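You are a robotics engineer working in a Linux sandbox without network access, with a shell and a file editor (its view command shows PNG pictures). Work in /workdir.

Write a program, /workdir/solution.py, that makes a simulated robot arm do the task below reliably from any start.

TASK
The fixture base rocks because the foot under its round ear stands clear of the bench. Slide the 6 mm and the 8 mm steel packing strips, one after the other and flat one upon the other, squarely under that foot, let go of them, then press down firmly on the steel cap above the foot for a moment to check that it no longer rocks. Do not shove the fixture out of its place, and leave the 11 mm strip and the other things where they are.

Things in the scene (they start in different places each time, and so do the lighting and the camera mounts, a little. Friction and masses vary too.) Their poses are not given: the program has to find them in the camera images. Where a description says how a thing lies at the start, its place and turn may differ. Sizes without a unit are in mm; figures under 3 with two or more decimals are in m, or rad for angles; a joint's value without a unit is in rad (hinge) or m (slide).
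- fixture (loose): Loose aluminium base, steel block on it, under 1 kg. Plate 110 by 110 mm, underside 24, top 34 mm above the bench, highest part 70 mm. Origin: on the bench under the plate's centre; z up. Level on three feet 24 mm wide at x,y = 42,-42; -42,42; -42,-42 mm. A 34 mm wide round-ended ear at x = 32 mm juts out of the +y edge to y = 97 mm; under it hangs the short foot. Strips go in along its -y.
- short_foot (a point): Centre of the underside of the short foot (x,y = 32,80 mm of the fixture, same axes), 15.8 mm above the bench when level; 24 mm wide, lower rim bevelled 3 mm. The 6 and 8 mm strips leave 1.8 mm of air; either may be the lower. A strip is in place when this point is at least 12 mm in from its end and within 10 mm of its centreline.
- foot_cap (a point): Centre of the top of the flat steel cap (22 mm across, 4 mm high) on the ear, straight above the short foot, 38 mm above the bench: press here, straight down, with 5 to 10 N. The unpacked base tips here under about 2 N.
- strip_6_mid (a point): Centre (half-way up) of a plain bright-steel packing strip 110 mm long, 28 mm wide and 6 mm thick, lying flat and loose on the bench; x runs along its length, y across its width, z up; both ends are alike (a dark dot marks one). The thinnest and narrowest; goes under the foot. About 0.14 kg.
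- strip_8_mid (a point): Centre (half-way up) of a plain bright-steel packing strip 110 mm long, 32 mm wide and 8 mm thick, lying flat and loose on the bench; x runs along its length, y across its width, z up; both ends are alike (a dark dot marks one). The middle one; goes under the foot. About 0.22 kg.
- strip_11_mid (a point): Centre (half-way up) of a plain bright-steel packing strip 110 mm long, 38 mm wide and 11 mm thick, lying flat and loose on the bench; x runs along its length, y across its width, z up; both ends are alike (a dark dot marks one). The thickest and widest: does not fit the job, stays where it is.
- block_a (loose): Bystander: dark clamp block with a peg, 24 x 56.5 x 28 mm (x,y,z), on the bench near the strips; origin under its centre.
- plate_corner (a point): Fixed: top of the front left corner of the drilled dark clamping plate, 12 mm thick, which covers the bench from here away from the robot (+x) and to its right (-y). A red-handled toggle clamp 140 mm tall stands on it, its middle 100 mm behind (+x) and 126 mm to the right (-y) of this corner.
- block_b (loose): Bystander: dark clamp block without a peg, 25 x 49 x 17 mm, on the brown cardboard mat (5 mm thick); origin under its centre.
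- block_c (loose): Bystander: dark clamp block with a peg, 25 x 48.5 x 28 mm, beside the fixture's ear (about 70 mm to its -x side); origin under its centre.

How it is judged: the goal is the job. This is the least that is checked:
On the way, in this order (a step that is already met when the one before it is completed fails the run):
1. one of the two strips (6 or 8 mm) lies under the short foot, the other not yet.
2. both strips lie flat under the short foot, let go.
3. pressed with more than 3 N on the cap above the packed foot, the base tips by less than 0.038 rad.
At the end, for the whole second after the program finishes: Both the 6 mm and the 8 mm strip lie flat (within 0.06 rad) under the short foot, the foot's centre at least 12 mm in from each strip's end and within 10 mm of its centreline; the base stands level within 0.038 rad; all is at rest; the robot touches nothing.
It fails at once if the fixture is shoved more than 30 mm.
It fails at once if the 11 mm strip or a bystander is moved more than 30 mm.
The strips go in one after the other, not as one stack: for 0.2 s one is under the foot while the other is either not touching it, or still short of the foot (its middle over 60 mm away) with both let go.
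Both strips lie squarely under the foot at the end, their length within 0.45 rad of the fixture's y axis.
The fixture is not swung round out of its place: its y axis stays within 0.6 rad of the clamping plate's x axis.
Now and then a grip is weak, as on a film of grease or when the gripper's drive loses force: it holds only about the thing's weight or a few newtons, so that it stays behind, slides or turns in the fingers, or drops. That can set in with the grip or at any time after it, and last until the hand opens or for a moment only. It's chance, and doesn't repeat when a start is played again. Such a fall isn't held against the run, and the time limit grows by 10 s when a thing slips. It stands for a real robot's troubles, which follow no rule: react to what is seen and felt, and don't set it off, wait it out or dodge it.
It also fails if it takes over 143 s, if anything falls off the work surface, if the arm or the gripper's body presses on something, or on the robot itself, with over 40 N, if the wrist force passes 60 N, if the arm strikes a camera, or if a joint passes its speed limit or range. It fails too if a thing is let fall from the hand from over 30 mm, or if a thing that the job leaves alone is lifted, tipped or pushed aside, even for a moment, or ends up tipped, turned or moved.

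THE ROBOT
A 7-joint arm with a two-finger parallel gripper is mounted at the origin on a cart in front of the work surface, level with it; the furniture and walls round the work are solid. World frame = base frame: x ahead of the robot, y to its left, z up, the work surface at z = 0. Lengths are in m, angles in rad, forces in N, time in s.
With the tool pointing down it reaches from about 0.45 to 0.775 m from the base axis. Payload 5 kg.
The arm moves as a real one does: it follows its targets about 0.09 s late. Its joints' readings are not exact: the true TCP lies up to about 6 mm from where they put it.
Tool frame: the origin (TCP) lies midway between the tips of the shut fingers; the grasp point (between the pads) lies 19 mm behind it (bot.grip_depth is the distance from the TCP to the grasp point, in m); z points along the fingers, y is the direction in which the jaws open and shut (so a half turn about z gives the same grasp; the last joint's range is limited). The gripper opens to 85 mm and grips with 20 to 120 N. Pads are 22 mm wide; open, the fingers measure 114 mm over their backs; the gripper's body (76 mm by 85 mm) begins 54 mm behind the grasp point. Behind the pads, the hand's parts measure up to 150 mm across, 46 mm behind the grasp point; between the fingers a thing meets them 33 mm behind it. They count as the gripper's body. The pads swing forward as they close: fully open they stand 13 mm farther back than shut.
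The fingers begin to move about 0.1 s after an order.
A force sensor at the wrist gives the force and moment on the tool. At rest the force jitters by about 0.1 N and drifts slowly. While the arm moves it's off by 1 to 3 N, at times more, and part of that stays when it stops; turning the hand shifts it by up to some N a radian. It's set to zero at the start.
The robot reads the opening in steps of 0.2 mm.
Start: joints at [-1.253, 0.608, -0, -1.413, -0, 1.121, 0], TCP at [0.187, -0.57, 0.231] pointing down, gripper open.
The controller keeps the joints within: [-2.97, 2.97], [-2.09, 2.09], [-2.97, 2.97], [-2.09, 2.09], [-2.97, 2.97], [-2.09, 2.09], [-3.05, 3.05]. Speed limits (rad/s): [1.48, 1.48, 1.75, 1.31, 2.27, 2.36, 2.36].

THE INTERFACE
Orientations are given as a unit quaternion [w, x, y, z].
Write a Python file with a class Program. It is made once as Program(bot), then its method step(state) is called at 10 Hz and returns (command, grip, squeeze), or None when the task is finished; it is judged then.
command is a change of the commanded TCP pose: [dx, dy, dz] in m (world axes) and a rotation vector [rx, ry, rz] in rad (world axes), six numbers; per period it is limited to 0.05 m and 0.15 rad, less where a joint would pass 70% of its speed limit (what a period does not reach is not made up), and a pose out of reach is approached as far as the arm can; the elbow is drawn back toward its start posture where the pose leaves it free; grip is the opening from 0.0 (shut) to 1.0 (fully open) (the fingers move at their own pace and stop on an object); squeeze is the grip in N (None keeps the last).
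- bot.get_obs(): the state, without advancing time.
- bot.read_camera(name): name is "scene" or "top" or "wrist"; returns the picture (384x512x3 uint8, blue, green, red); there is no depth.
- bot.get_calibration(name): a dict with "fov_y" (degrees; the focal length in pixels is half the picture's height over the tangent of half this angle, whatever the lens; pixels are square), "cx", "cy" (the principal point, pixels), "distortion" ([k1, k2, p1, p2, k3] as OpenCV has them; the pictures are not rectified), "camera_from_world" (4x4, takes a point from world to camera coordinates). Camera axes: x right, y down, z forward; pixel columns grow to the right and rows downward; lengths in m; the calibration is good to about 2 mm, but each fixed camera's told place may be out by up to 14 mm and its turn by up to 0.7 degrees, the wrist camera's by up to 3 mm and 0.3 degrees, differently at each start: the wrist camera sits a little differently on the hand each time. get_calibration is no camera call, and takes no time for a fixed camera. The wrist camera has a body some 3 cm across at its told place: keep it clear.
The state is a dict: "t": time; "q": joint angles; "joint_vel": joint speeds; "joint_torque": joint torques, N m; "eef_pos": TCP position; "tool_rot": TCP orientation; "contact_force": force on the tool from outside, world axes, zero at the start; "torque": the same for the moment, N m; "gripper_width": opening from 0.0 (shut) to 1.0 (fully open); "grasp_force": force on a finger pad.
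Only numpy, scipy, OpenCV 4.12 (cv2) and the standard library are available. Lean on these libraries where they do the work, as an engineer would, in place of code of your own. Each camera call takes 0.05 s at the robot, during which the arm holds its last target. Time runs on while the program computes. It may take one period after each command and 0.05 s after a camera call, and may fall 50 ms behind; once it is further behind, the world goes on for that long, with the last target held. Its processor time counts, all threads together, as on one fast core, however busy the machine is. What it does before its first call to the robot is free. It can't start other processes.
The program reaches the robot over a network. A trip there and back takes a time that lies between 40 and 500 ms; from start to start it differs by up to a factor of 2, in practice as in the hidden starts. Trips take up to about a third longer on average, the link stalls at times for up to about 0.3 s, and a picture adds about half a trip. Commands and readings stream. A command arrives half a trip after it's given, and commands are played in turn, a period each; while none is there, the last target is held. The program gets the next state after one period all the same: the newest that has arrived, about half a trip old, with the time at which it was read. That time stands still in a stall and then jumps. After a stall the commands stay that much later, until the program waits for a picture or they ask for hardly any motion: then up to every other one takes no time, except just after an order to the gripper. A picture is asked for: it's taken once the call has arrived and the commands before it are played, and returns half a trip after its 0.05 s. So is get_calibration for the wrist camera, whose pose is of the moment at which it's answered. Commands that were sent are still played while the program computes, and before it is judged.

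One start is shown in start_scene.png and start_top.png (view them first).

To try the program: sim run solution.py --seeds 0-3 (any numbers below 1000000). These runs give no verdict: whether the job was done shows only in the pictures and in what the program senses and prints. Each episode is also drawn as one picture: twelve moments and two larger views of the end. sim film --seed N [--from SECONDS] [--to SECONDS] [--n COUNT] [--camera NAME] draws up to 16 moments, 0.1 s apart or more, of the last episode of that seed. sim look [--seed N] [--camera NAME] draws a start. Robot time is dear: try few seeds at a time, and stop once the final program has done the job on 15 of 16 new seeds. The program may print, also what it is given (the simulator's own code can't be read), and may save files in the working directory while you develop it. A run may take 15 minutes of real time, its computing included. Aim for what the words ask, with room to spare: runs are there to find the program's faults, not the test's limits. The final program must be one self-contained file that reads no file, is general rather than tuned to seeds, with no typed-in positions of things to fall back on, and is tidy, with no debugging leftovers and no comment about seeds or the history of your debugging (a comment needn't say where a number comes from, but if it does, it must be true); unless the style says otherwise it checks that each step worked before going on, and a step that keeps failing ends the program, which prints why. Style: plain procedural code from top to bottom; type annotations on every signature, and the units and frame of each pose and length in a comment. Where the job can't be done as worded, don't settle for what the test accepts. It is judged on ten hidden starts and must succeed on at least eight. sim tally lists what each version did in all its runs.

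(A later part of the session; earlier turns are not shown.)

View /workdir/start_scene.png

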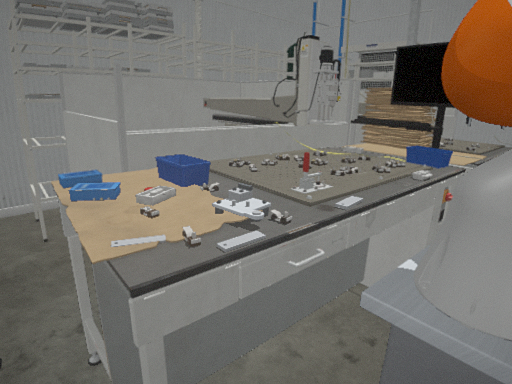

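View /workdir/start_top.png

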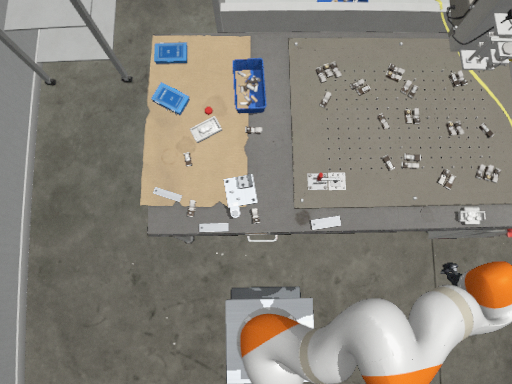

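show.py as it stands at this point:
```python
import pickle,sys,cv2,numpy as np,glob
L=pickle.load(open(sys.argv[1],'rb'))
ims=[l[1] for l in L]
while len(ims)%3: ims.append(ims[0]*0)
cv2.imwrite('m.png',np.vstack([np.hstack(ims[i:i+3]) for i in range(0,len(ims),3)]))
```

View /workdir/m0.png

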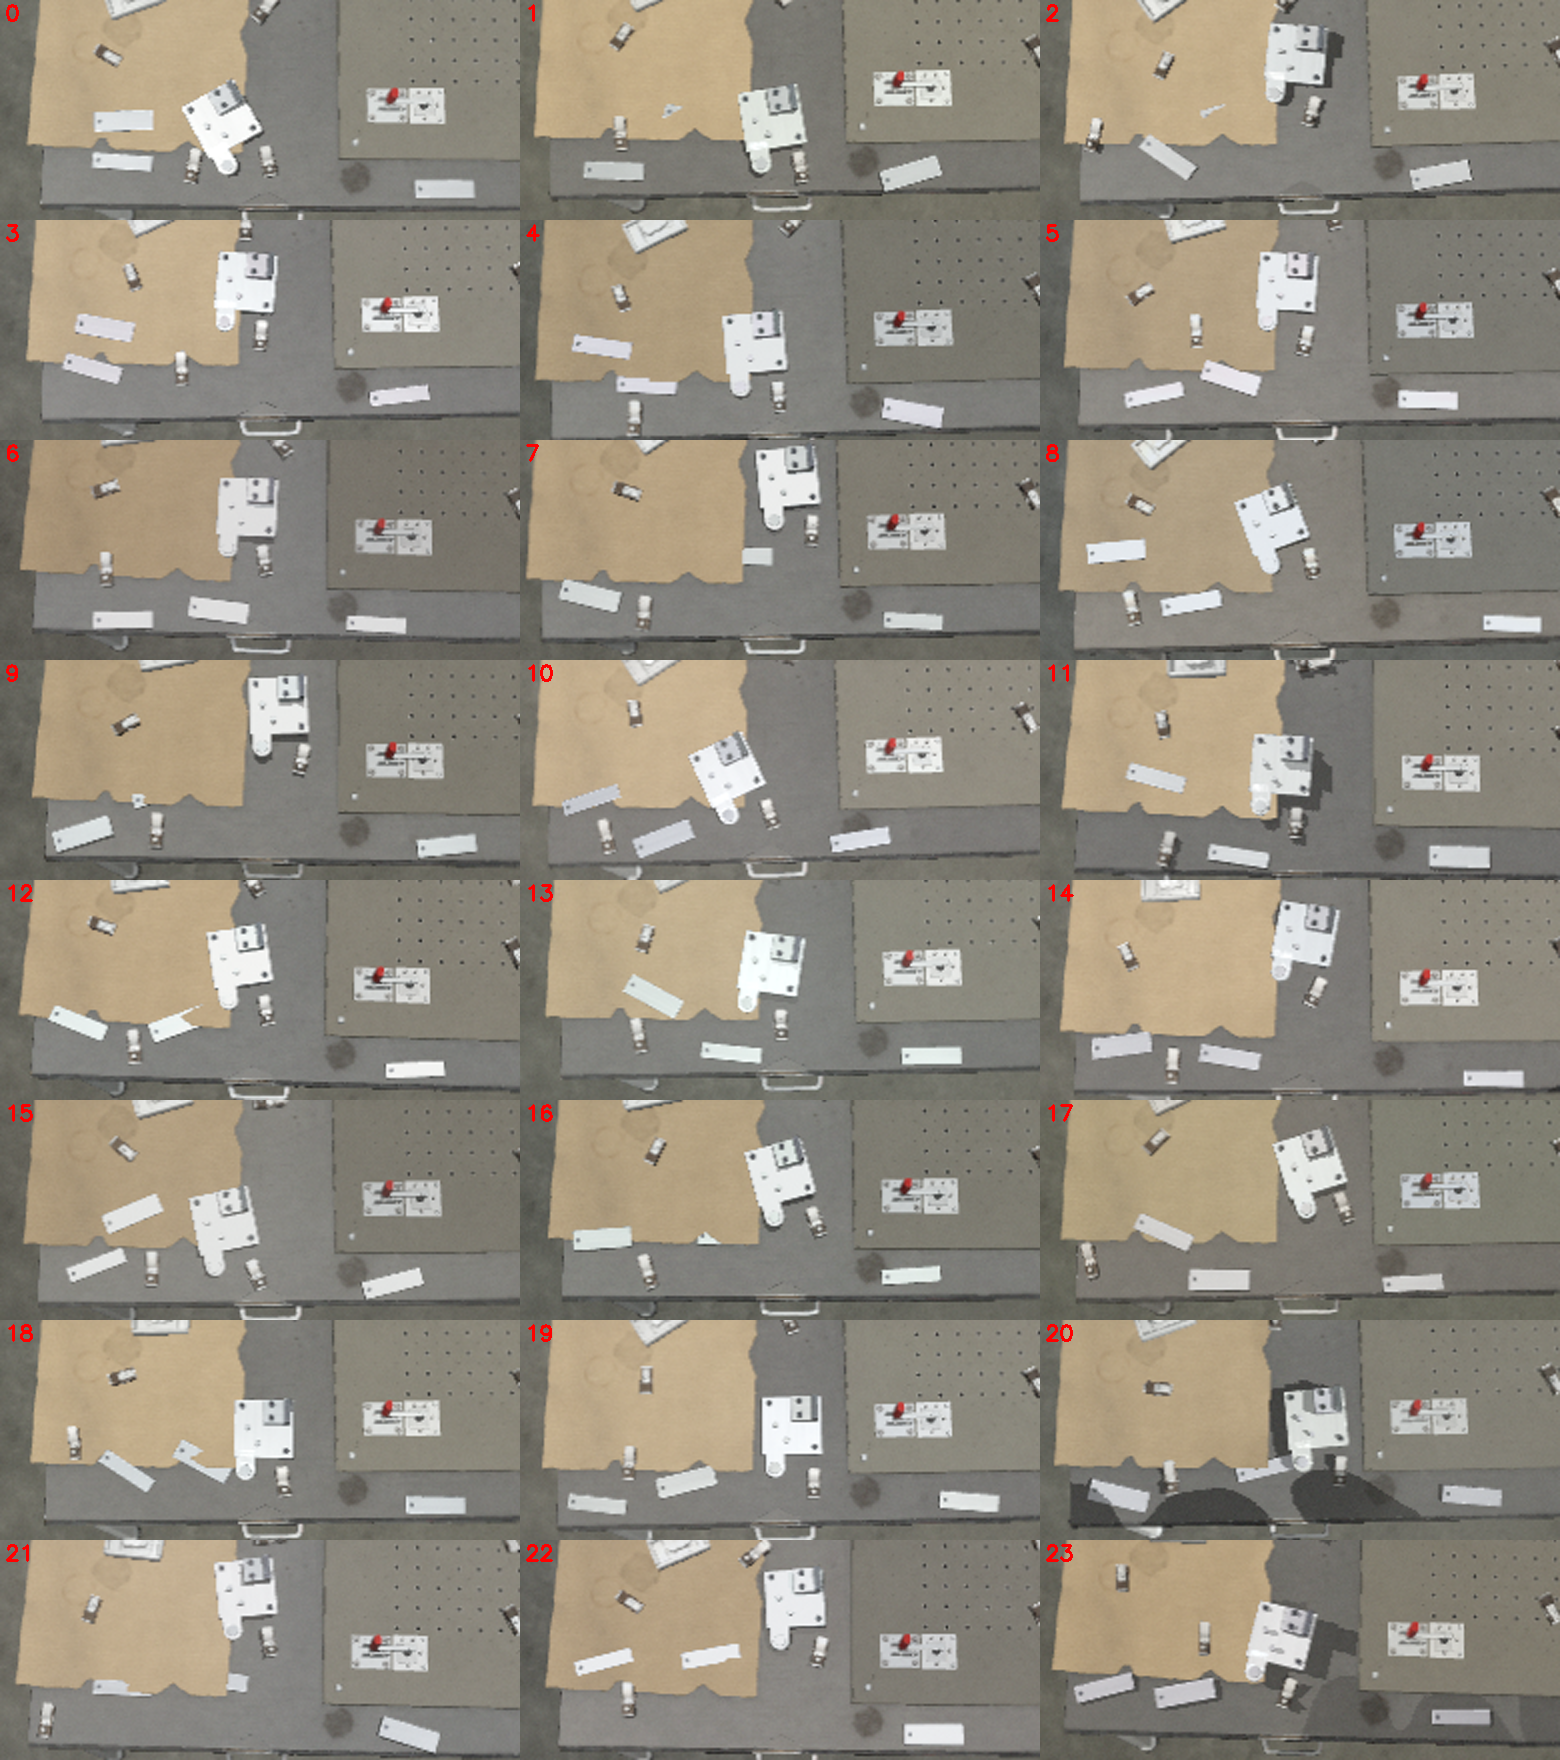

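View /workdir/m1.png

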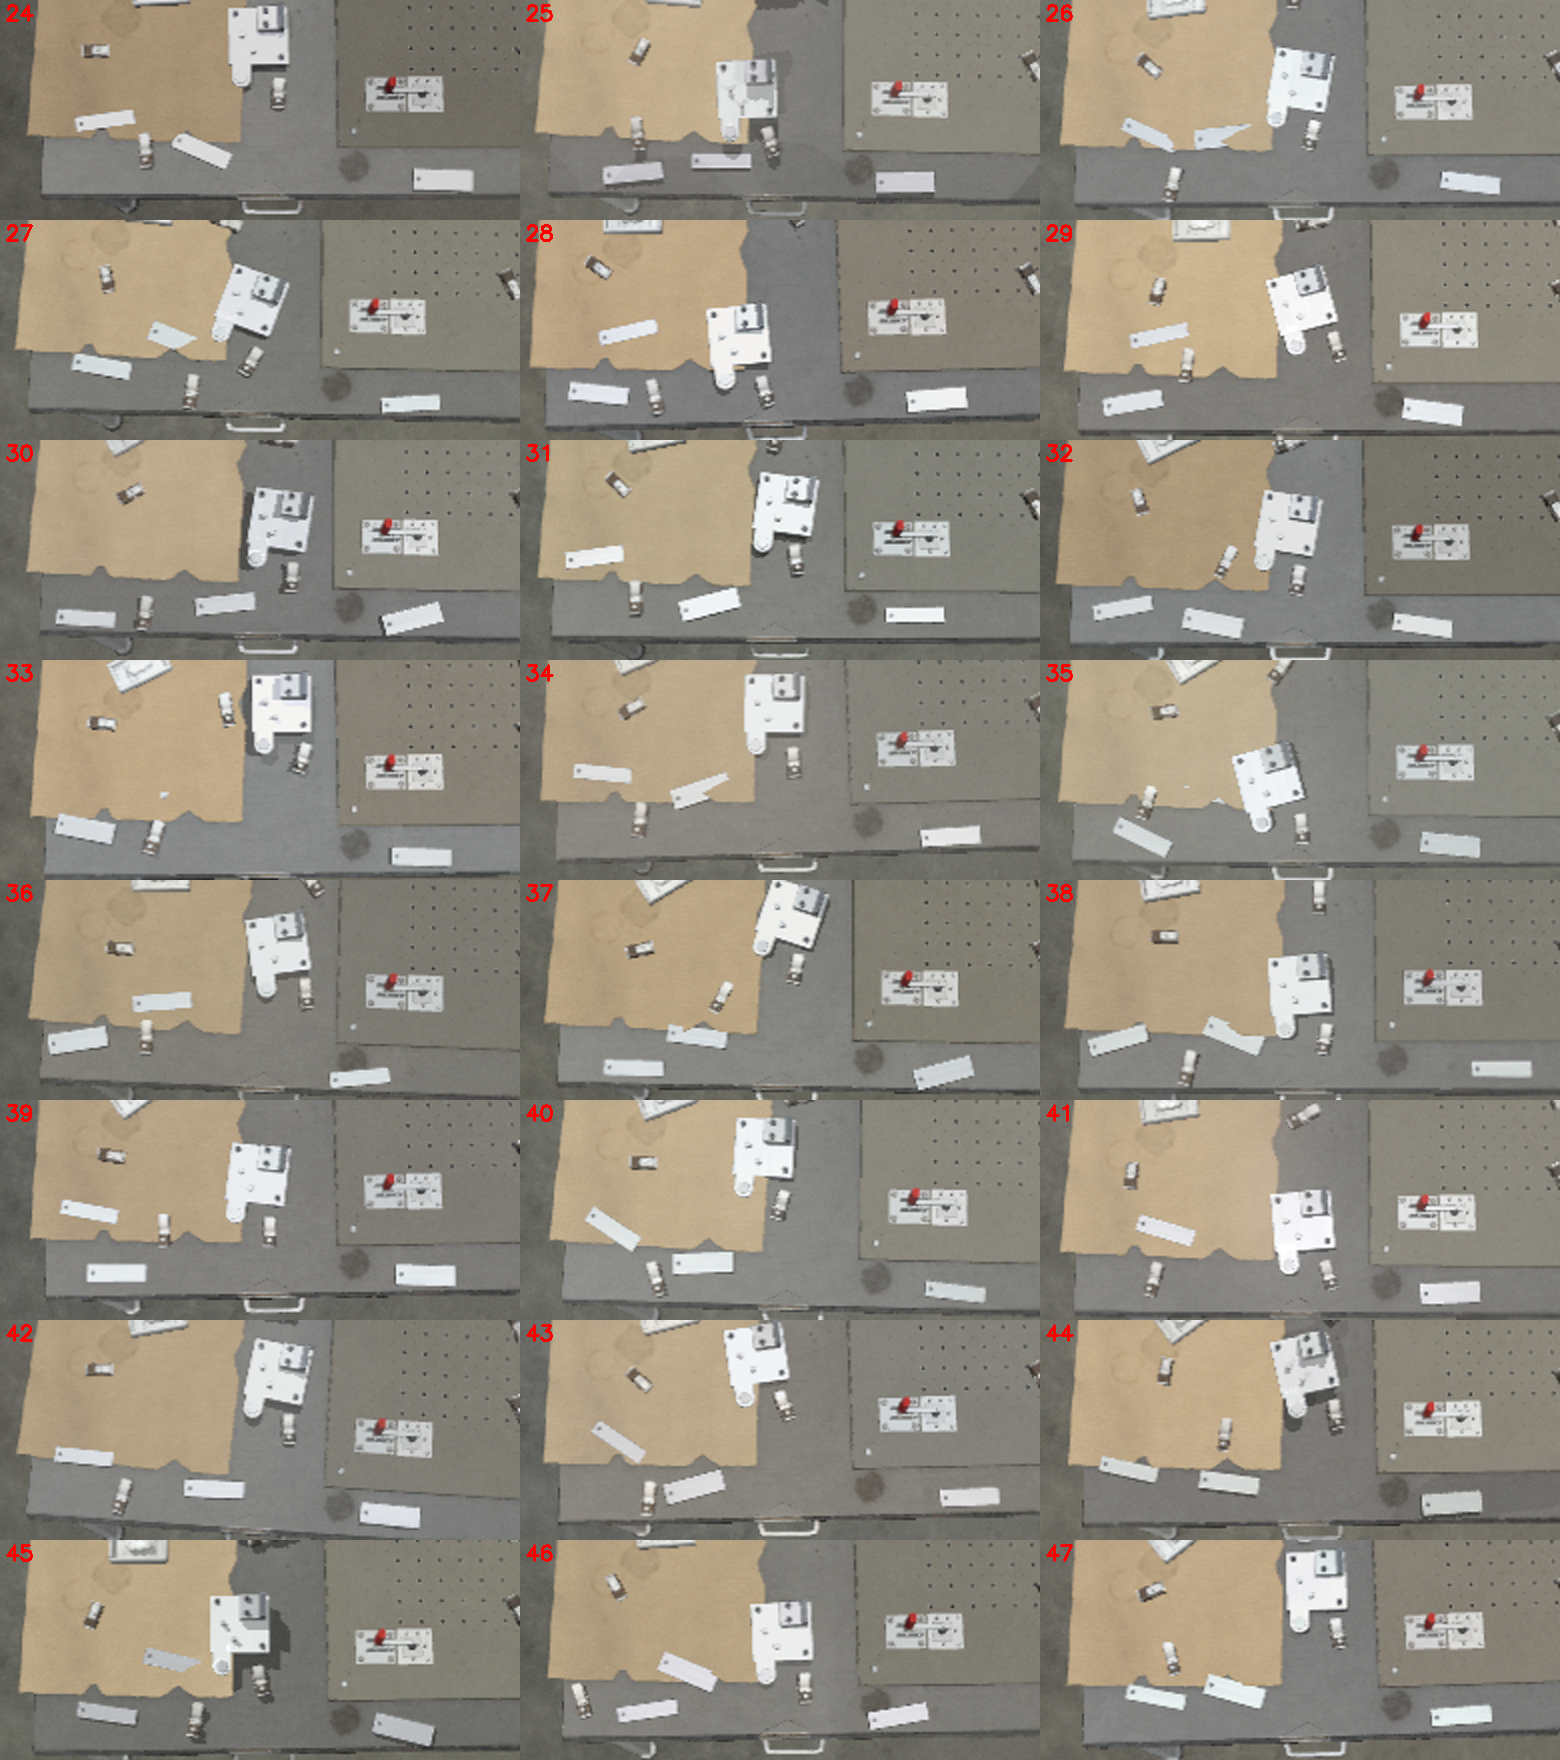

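```bash
cd /workdir; cat > tl.py <<'E'
import numpy as np, cv2, pickle
def K(c):
    f=192/np.tan(np.radians(c['fov_y'])/2); return np.array([[f,0,c['cx']],[0,f,c['cy']],[0,0,1]])
def ortho(im,c,x0,x1,y0,y1,z,res):
    xs=np.arange(x1,x0,-res); ys=np.arange(y1,y0,-res)
    X,Y=np.meshgrid(xs,ys,indexing='ij'); T=np.array(c['camera_from_world'])
    P=np.stack([X,Y,0*X+z],-1)@T[:3,:3].T+T[:3,3]
    u=P[...,:2]/P[...,2:]; u=u*(1+c['distortion'][0]*(u**2).sum(-1,keepdims=True))
    k=K(c); m=(u*k[0,0]+k[:2,2]).astype(np.float32)
    o=cv2.remap(im,m,None,cv2.INTER_CUBIC)
    return o
def grid(o,x1,y1,res,step=.05):
    for x in np.arange(0,1,step):
        r=int(round((x1-x)/res)); cv2.line(o,(0,r),(12,r),(0,0,255)); cv2.putText(o,f'{x:.2f}',(12,r),0,.4,(0,0,255))
    for y in np.arange(-1,1,step):
        r=int(round((y1-y)/res)); cv2.line(o,(r,0),(r,12),(0,0,255)); cv2.putText(o,f'{y:.2f}',(r-12,24),0,.4,(0,0,255))
    return o
E
python3 -c "
from tl import *
import glob
L=pickle.load(open(sorted(glob.glob('d/e_*'))[0],'rb'))
cv2.imwrite('m.png',np.vstack([grid(ortho(L[i][1],L[i][2],.35,.7,-.4,.5,.008,.0007),.7,.5,.0007) for i in (0,4,5)]))"
```

View /workdir/m.png

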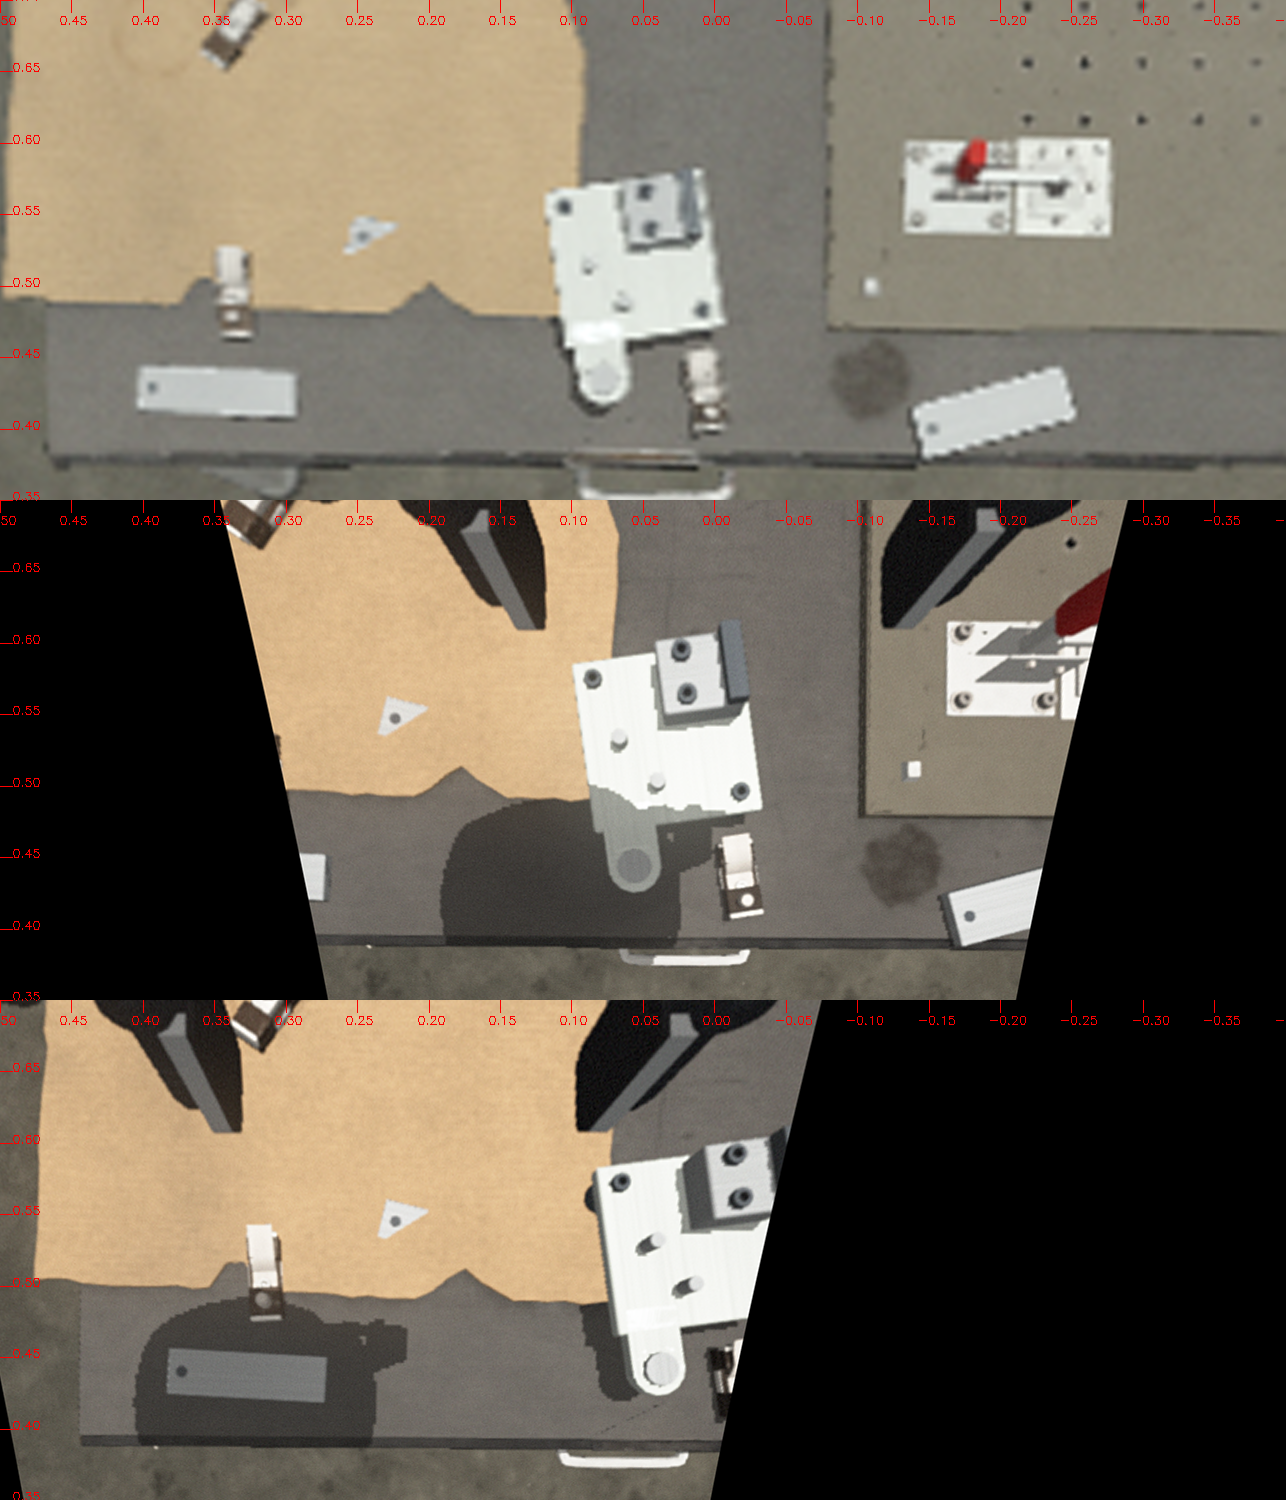

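```bash
cd /workdir; cat > explore.py <<'E'
import numpy as np, cv2, pickle, time
from scipy.spatial.transform import Rotation as R
def rot(q): return R.from_quat([q[1],q[2],q[3],q[0]])
def down(yaw,tilt=0): return R.from_rotvec([0,0,yaw])*R.from_rotvec([0,tilt,0])*R.from_rotvec([np.pi,0,0])
class Program:
    def __init__(s,bot):
        s.bot=bot; s.g=s.run(); s.st=None; s.log=[]; s.tr=[]; s.gr=1.0; s.sq=60
    def step(s,st):
        s.st=st
        r=next(s.g,None); s.tr.append((st,s.p.copy(),s.gr)); return r
    def snap(s,n='wrist'):
        im=s.bot.read_camera(n); o=s.bot.get_obs(); c=s.bot.get_calibration(n); s.log.append((n,im,c,o))
    def wait(s,n):
        for i in range(n): yield ([0]*6,s.gr,s.sq)
    def move(s,p,r,v=.03):
        p=np.array(p,float)
        while True:
            d=p-s.p; w=(r*s.r.inv()).as_rotvec()
            k=max(np.linalg.norm(d)/v,np.linalg.norm(w)/0.1,1)
            s.p=s.p+d/k; s.r=R.from_rotvec(w/k)*s.r
            yield (list(d/k)+list(w/k),s.gr,s.sq)
            if k==1: break
        yield from s.wait(7)
        print(s.st['t'],p,s.st['eef_pos'],np.round(s.st['q'],2),s.st['contact_force'],s.st['gripper_width']*85,s.st['grasp_force'])
    def touch(s,v):
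        f0=s.st['contact_force'][2]
        for i in range(80):
            print('  %.2f cmd %.2f z %.2f f %.2f'%(s.st['t'],s.p[2]*1e3,s.st['eef_pos'][2]*1e3,s.st['contact_force'][2]-f0))
            if s.st['contact_force'][2]-f0>4: break
            s.p[2]-=v; yield ([0,0,-v,0,0,0],s.gr,s.sq)
        for i in range(8):
            yield from s.wait(1); print('  w %.2f cmd %.2f z %.2f f %.2f'%(s.st['t'],s.p[2]*1e3,s.st['eef_pos'][2]*1e3,s.st['contact_force'][2]-f0))
        s.z=s.st['eef_pos'][2]
    def run(s):
        np.set_printoptions(precision=4,suppress=True)
        s.p=np.array(s.st['eef_pos']); s.r=rot(s.st['tool_rot'])
        yield from s.move([.45,-.2,.16],down(0)); s.snap()
        yield from s.move([.46,.05,.14],down(0)); s.snap()
        yield from s.move([.47,.27,.14],down(0)); s.snap()
        yield from s.move([.53,.2,.04],down(0)); s.snap()
        s.gr=45/85
        yield from s.move([.44,.2,.04],down(0))
        yield from s.move([.44,.2,.008],down(0)); s.snap()
        yield from s.touch(.0004)
        yield from s.move([.44,.2,.04],down(0))
        s.gr=70/85
        yield from s.move([.534,.18,.04],down(np.pi/2-.26)); s.snap()
        yield from s.move([.534,.18,.008],down(np.pi/2-.26)); s.snap()
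        yield from s.touch(.0006)
        yield from s.move([.534,.18,s.z+.007],down(np.pi/2-.26))
        s.gr=0
        for i in range(16):
            yield from s.wait(1); print('  g',s.st['t'],s.st['gripper_width']*85,s.st['grasp_force'],s.st['contact_force'])
        s.snap()
        yield from s.move([.534,.18,.02],down(np.pi/2-.26),.005); s.snap()
        yield from s.move([.5,.2,.05],down(0)); s.snap()
        yield from s.move([.44,.2,.012],down(0)); s.snap()
        yield from s.touch(.0004)
        s.gr=.6
        yield from s.wait(8); s.snap()
        yield from s.move([.44,.2,.08],down(0)); s.snap()
        pickle.dump((s.log),open(f'd/e2.pkl','wb'));pickle.dump((s.tr),open(f'd/t2.pkl','wb'))
E
sim run explore.py --seeds 1; python3 show.py d/e2.pkl
```

View /workdir/m.png

```text
seed 1: stopped at 15.32 s: the force at the wrist passed 60 N (15.32 s)
  peaks (forces smoothed over 0.04 s; joint_speed as a share of its limit): {'wrist_N': 60.23, 'joint_speed': 0.65}
  printed:
    2.1667 [ 0.45 -0.2   0.16] [ 0.45 -0.2   0.16] [-0.63  0.5   0.27 -1.82 -0.17  0.84 -0.27] [0.3817 1.0067 0.1336] 85.08460187353629 0.0
    4.6333 [0.46 0.05 0.14] [0.46 0.05 0.14] [-0.08  0.48  0.23 -1.92 -0.16  0.75  0.24] [ 0.4561  0.6774 -0.3028] 85.08460187353629 0.0
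    6.95 [0.47 0.27 0.14] [0.47 0.27 0.14] [ 0.4   0.62  0.17 -1.68 -0.13  0.85  0.62] [ 0.5496  1.0556 -0.17  ] 85.08460187353629 0.0
    9.0333 [0.53 0.2  0.04] [0.53 0.2  0.04] [ 0.3   0.83  0.09 -1.62 -0.1   0.7   0.44] [ 0.4491  0.6366 -0.0474] 85.08460187353629 0.0
    10.9667 [0.44 0.2  0.04] [0.4402 0.2    0.04  ] [ 0.38  0.71  0.06 -1.88 -0.07  0.56  0.49] [0.6901 0.8363 0.0428] 45.092798594847764 0.0
    11.8417 [0.44  0.2   0.008] [0.4402 0.2    0.008 ] [ 0.39  0.78  0.04 -1.87 -0.06  0.49  0.48] [0.2247 0.5    0.0675] 45.092798594847764 0.0
      11.84 cmd 8.00 z 8.00 f 0.00
      12.88 cmd 7.60 z 8.00 f -0.09
      12.98 cmd 7.20 z 8.00 f -0.29
      13.07 cmd 6.80 z 8.00 f 0.00
      13.18 cmd 6.40 z 7.97 f -0.07
      13.27 cmd 6.00 z 7.70 f -0.04
      13.38 cmd 5.60 z 7.30 f 0.11
      13.48 cmd 5.20 z 7.02 f 0.20
      13.58 cmd 4.80 z 6.64 f 0.11
      13.64 cmd 4.40 z 6.41 f -0.15
      13.75 cmd 4.00 z 5.97 f 0.09
      13.85 cmd 3.60 z 5.57 f -0.40
      13.98 cmd 3.20 z 5.04 f 0.10
      14.08 cmd 2.80 z 4.64 f 0.04
      14.18 cmd 2.40 z 4.24 f 0.33
      14.28 cmd 2.00 z 3.84 f 0.15
      14.38 cmd 1.60 z 3.44 f -0.02
      14.48 cmd 1.20 z 3.04 f -0.30
      14.57 cmd 0.80 z 2.67 f -0.12
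      14.65 cmd 0.40 z 2.37 f 0.02
      14.75 cmd -0.00 z 1.97 f -0.09
      14.87 cmd -0.40 z 1.51 f -0.13
      14.98 cmd -0.80 z 1.04 f 0.15
      15.08 cmd -1.20 z 0.78 f 18.62
seed 1 drawn, picture: /workdir/pics/film_2_1.png
1 run
Traceback (most recent call last):
  File "/workdir/show.py", line 2, in <module>
    L=pickle.load(open(sys.argv[1],'rb'))
                  ~~~~^^^^^^^^^^^^^^^^^^
FileNotFoundError: [Errno 2] No such file or directory: 'd/e2.pkl'
```

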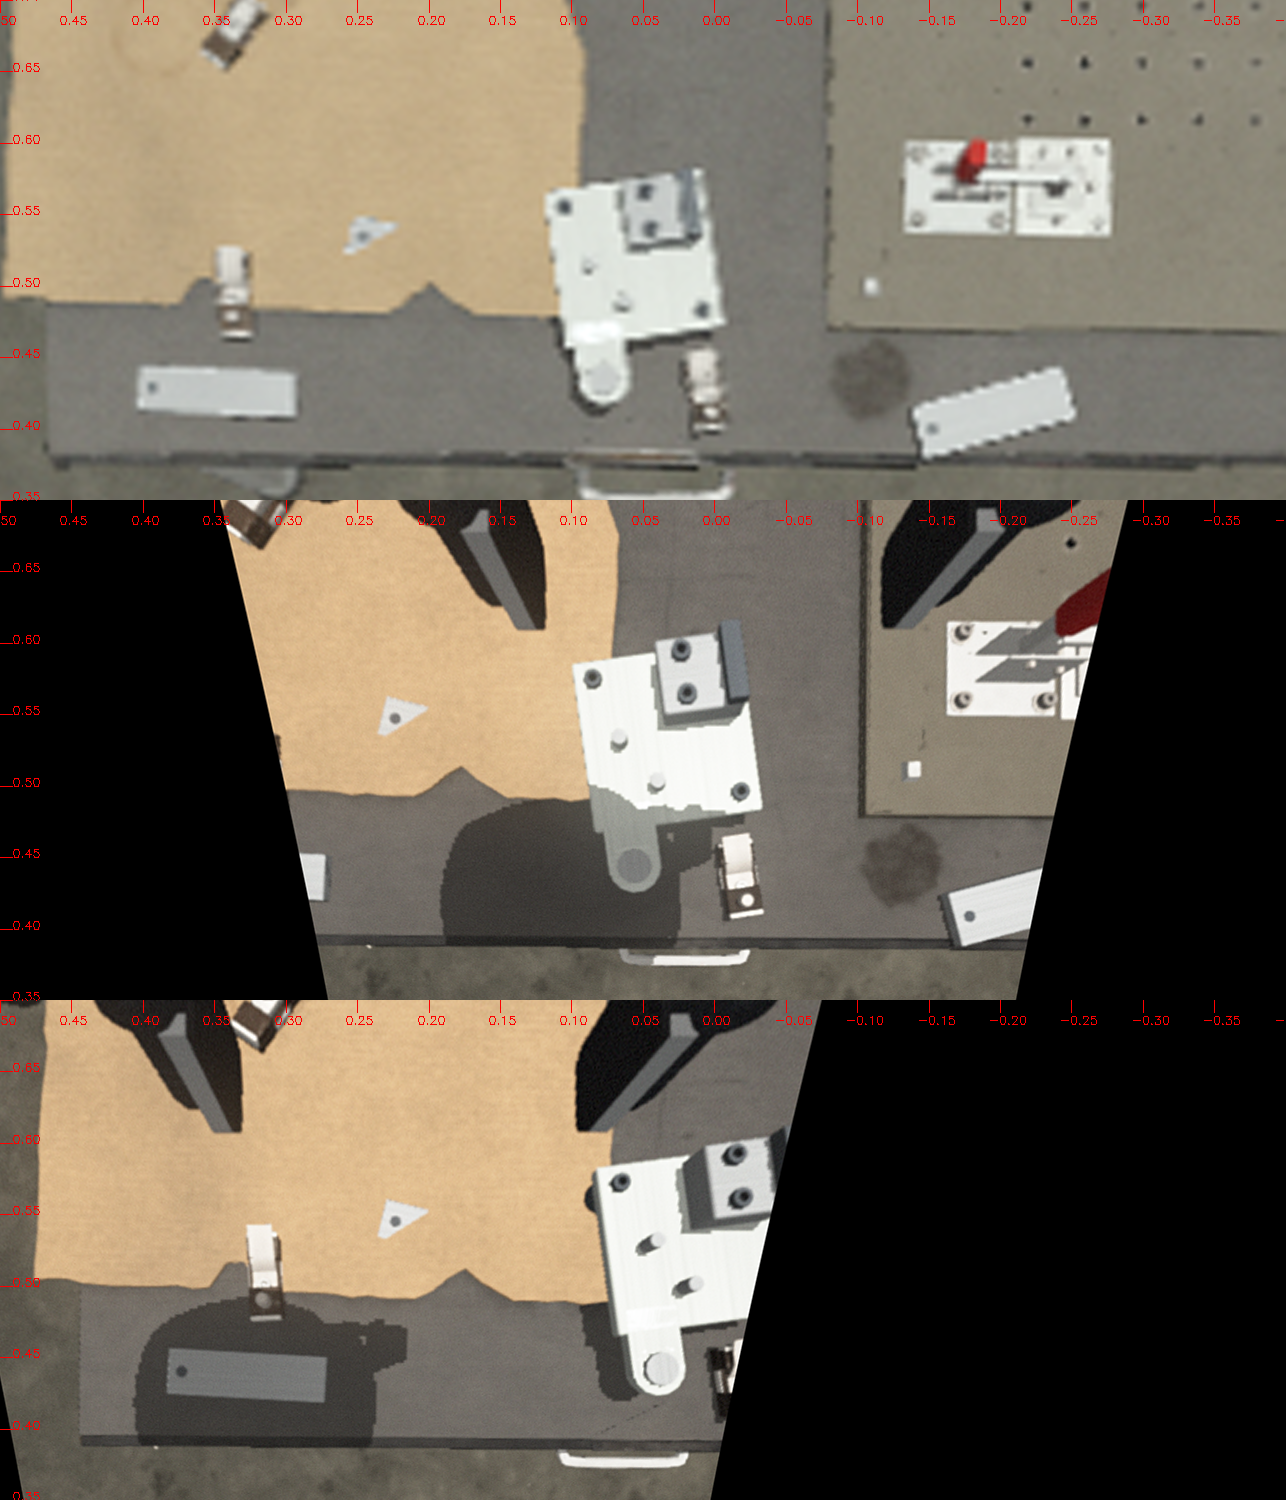

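```bash
cd /workdir; python3 - <<'E'
s=open('explore.py').read()
a=s.index('    def touch'); 
s=s[:a]+'''    def touch(s,v=.0005):
        f0=s.st['contact_force'][2]; t0=s.st['t']; z0=s.p[2]
        for i in range(200):
            if s.st['contact_force'][2]-f0>1.5: break
            d=np.clip(s.st['eef_pos'][2]-v-s.p[2],-.0002,0)
            s.p[2]+=d; yield ([0,0,d,0,0,0],s.gr,s.sq)
        print('touch from',z0,'took',s.st['t']-t0); s.z=s.st['eef_pos'][2]
        for i in range(7):
            print('  w %.2f cmd %.2f z %.2f f %.2f'%(s.st['t'],s.p[2]*1e3,s.st['eef_pos'][2]*1e3,s.st['contact_force'][2]-f0),s.st['torque'],s.st['gripper_width']*85); yield from s.wait(1)
    def run(s):
        np.set_printoptions(precision=4,suppress=True)
        s.p=np.array(s.st['eef_pos']); s.r=rot(s.st['tool_rot'])
        yield from s.move([.45,-.2,.16],down(0)); s.snap()
        yield from s.move([.46,.05,.14],down(0)); s.snap()
        yield from s.move([.47,.27,.14],down(0)); s.snap()
        yield from s.move([.53,.2,.04],down(0)); s.snap()
        s.gr=30/85
        yield from s.move([.44,.2,.04],down(0))
        yield from s.move([.44,.2,.0045],down(0))
        yield from s.touch()
        yield from s.move([.44,.2,.004],down(0))
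        s.gr=70/85
        yield from s.wait(5)
        yield from s.move([.44,.2,-.002],down(0))
        yield from s.touch()
        yield from s.move([.44,.2,.04],down(0))
        yield from s.move([.534,.18,.04],down(np.pi/2-.26)); s.snap()
        yield from s.move([.534,.18,.003],down(np.pi/2-.26))
        yield from s.touch()
        yield from s.move([.534,.18,s.z+.0087],down(np.pi/2-.26))
        s.gr=0; s.sq=40
        for i in range(14):
            yield from s.wait(1); print('  g',s.st['t'],s.st['gripper_width']*85,s.st['grasp_force'],s.st['contact_force'])
        s.snap()
        yield from s.move([.534,.18,.02],down(np.pi/2-.26),.005); s.snap()
        yield from s.move([.5,.2,.05],down(0)); s.snap()
        yield from s.move([.44,.2,.007],down(0),.01); s.snap()
        yield from s.touch()
        s.gr=.6
        yield from s.wait(8); s.snap()
        yield from s.move([.44,.2,.08],down(0)); s.snap()
        yield from s.move([.42,.1,.08],down(0))
        yield from s.move([.39,.1,.02],down(0))
        yield from s.move([.37,.1,.02],down(0))
'''
s=s.replace("s.log.append((n,im,c,o))","s.log.append((n,im,c,o)); pickle.dump(s.log,open('d/e2.pkl','wb'))")
open('explore.py','w').write(s)
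E
sim run explore.py --seeds 1; python3 show.py d/e2.pkl
```

View /workdir/m.png

```text
seed 1: ran (58.45 s)
  peaks (forces smoothed over 0.04 s; joint_speed as a share of its limit): {'wrist_N': 20.09, 'joint_speed': 0.65}
  printed:
    2.1667 [ 0.45 -0.2   0.16] [ 0.45 -0.2   0.16] [-0.63  0.5   0.27 -1.82 -0.17  0.84 -0.27] [0.3817 1.0067 0.1336] 85.08460187353629 0.0
    4.6333 [0.46 0.05 0.14] [0.46 0.05 0.14] [-0.08  0.48  0.23 -1.92 -0.16  0.75  0.24] [ 0.4561  0.6774 -0.3028] 85.08460187353629 0.0
    6.95 [0.47 0.27 0.14] [0.47 0.27 0.14] [ 0.4   0.62  0.17 -1.68 -0.13  0.85  0.62] [ 0.5496  1.0556 -0.17  ] 85.08460187353629 0.0
    9.0333 [0.53 0.2  0.04] [0.53 0.2  0.04] [ 0.3   0.83  0.09 -1.62 -0.1   0.7   0.44] [ 0.4491  0.6366 -0.0474] 85.08460187353629 0.0
    10.9667 [0.44 0.2  0.04] [0.4402 0.2    0.04  ] [ 0.38  0.71  0.06 -1.88 -0.07  0.56  0.49] [0.6846 0.8431 0.0678] 29.993852459016388 0.0
    11.8417 [0.44   0.2    0.0045] [0.4402 0.2    0.0045] [ 0.39  0.78  0.04 -1.87 -0.06  0.49  0.48] [ 0.1965  0.4484 -0.0025] 29.993852459016388 0.0
    touch from 0.0045 took 2.4250000000000007
      w 14.27 cmd 2.26 z 2.66 f 2.27 [0.0567 0.0748 0.0474] 29.993852459016388
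      w 14.37 cmd 2.26 z 2.63 f 6.18 [-0.023   0.2754  0.0227] 29.993852459016388
      w 14.47 cmd 2.26 z 2.61 f 8.96 [-0.0821  0.3969  0.0302] 29.993852459016388
      w 14.56 cmd 2.26 z 2.59 f 12.66 [-0.1399  0.5621  0.0142] 29.993852459016388
      w 14.64 cmd 2.26 z 2.57 f 16.78 [-0.2035  0.7292  0.0086] 29.993852459016388
      w 14.73 cmd 2.26 z 2.55 f 19.39 [-0.2723  0.8647  0.024 ] 29.993852459016388
      w 14.85 cmd 2.26 z 2.55 f 19.56 [-0.2724  0.9037  0.043 ] 29.993852459016388
    15.7667 [0.44  0.2   0.004] [0.4402 0.2    0.004 ] [ 0.41  0.78  0.02 -1.87 -0.03  0.49  0.45] [ 0.4047  0.8571 -0.1581] 29.993852459016388 0.0
    17.0 [ 0.44   0.2   -0.002] [ 0.4402  0.2    -0.002 ] [ 0.42  0.8   0.01 -1.87 -0.02  0.47  0.44] [0.2737 1.0279 0.2504] 69.98565573770492 0.0
    touch from -0.002 took 3.5500000000000007
      w 20.55 cmd -5.09 z -4.70 f 5.26 [0.1147 0.2402 0.0486] 69.98565573770492
      w 20.65 cmd -5.09 z -4.74 f 9.15 [0.1614 0.4017 0.106 ] 69.98565573770492
      w 20.75 cmd -5.09 z -4.77 f 13.53 [0.0712 0.6062 0.0816] 69.98565573770492
      w 20.86 cmd -5.09 z -4.79 f 15.86 [0.0407 0.7275 0.0768] 69.98565573770492
      w 20.97 cmd -5.09 z -4.80 f 18.83 [-0.0186  0.8372  0.0593] 69.98565573770492
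      w 21.06 cmd -5.09 z -4.81 f 19.47 [-0.0323  0.8805  0.069 ] 69.98565573770492
      w 21.16 cmd -5.09 z -4.81 f 19.35 [-0.0186  0.8967  0.0764] 69.98565573770492
    22.1583 [0.44 0.2  0.04] [0.4403 0.2    0.04  ] [ 0.42  0.71  0.   -1.88 -0.01  0.55  0.43] [ 0.4332  0.796  -0.323 ] 69.98565573770492 0.0
    24.2417 [0.534 0.18  0.04 ] [0.5342 0.18   0.04  ] [ 0.15  0.84  0.25 -1.62 -0.28  0.71 -0.78] [-0.7398  0.9796 -0.0023] 69.98565573770492 0.0
    26.0167 [0.534 0.18  0.003] [0.5342 0.18   0.003 ] [ 0.21  0.9   0.16 -1.62 -0.21  0.65 -0.83] [-0.3749  1.485  -0.1395] 69.98565573770492 0.0
    touch from 0.003 took 8.941600000000001
      w 34.96 cmd -4.66 z -4.18 f 3.00 [-0.0733  0.0595 -0.0059] 69.98565573770492
      w 35.08 cmd -4.66 z -4.22 f 6.62 [-0.1791  0.2024  0.0015] 69.98565573770492
      w 35.17 cmd -4.66 z -4.24 f 10.30 [-0.2336  0.3984 -0.0181] 69.98565573770492
      w 35.27 cmd -4.66 z -4.26 f 12.27 [-0.2797  0.4785 -0.0054] 69.98565573770492
      w 35.36 cmd -4.66 z -4.29 f 16.63 [-0.3508  0.7314 -0.0228] 69.98565573770492
      w 35.45 cmd -4.66 z -4.30 f 17.73 [-0.387   0.7778 -0.024 ] 69.98565573770492
      w 35.55 cmd -4.66 z -4.30 f 17.62 [-0.3912  0.8158  0.0014] 69.98565573770492
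    36.4583 [0.534  0.18   0.0045] [0.5343 0.18   0.0045] [ 0.32  0.89  0.   -1.62 -0.01  0.64 -0.98] [-0.4681  1.2646  0.384 ] 69.98565573770492 0.0
      g 36.55 69.98565573770492 0.0 [-0.5933  1.2467  0.0534]
      g 36.6667 69.98565573770492 0.0 [-0.4002  1.2654  0.044 ]
      g 36.775 69.98565573770492 0.0 [-0.3189  1.3286 -0.0287]
      g 36.8667 69.98565573770492 0.0 [-0.1371  1.2063  0.1401]
      g 36.9083 69.98565573770492 0.0 [-0.3722  1.2285  0.2584]
      g 37.075 52.030152224824356 0.0 [-0.3451  1.289   0.2947]
      g 37.125 44.480679156908664 0.0 [-0.5667  1.3028 -0.0238]
      g 37.2167 30.810011709601874 0.6369316577911377 [-0.6165  0.8671  0.1538]
      g 37.3833 26.32113583138173 38.94400477409363 [-1.2725  0.5018  8.2563]
      g 37.4417 26.32113583138173 38.94331097602844 [-1.5332  0.7168  8.3606]
      g 37.5667 26.32113583138173 38.94289791584015 [-1.4181  0.4922  8.214 ]
      g 37.6833 26.32113583138173 38.94248306751251 [-1.3736  0.4987  8.4016]
      g 37.7833 26.32113583138173 38.94301772117615 [-1.253  0.548  8.838]
      g 37.85 26.32113583138173 38.942352533340454 [-1.4716  0.5166  8.4334]
    39.85 [0.534 0.18  0.02 ] [0.5342 0.18   0.02  ] [ 0.32  0.86  0.   -1.62 -0.    0.66 -0.98] [-0.3102  1.3448 -1.7839] 26.11709601873536 39.44691181182861
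    42.8667 [0.5  0.2  0.05] [0.5002 0.2    0.05  ] [ 0.55  0.78 -0.24 -1.71  0.26  0.69  0.18] [ 0.0368  0.6231 -1.8534] 26.11709601873536 39.45064902305603
    45.2917 [0.44  0.2   0.007] [0.4402 0.2    0.007 ] [ 0.53  0.78 -0.13 -1.87  0.19  0.5   0.27] [ 0.2991  0.873  -1.0746] 26.11709601873536 39.4480562210083
    touch from 0.007 took 4.183300000000003
      w 49.48 cmd 3.86 z 4.31 f 2.42 [-0.0375  0.0759  0.0167] 26.11709601873536
      w 49.58 cmd 3.86 z 4.26 f 6.07 [-0.0706  0.2225  0.0079] 26.11709601873536
      w 49.67 cmd 3.86 z 4.22 f 10.95 [-0.1612  0.4212  0.0182] 26.11709601873536
      w 49.74 cmd 3.86 z 4.18 f 15.19 [-0.2665  0.6133  0.0015] 26.11709601873536
      w 49.88 cmd 3.86 z 4.14 f 19.80 [-0.375   0.8261 -0.0042] 26.11709601873536
      w 49.95 cmd 3.86 z 4.13 f 20.52 [-0.4024  0.8708  0.0209] 26.11709601873536
      w 50.05 cmd 3.86 z 4.13 f 20.59 [-0.3983  0.8801 -0.0018] 26.11709601873536
    52.8917 [0.44 0.2  0.08] [0.4403 0.2    0.08  ] [ 0.46  0.62 -0.04 -1.88  0.04  0.64  0.4 ] [0.1642 1.0609 0.0524] 51.0099531615925 0.0
    54.9833 [0.42 0.1  0.08] [0.4202 0.1    0.08  ] [ 0.26  0.55 -0.03 -2.03  0.03  0.56  0.21] [ 0.2363  0.9522 -0.3199] 51.0099531615925 0.0
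    55.9917 [0.39 0.1  0.02] [0.3948 0.1012 0.0196] [ 0.27  0.67 -0.02 -2.09  0.04  0.39  0.22] [0.2978 0.965  0.2729] 51.0099531615925 0.0
    56.7667 [0.37 0.1  0.02] [0.3898 0.1052 0.0179] [ 0.28  0.67 -0.02 -2.09  0.04  0.39  0.23] [ 0.5724  0.7708 -0.005 ] 51.0099531615925 0.0
seed 1 drawn, picture: /workdir/pics/film_3_1.png
1 run
```

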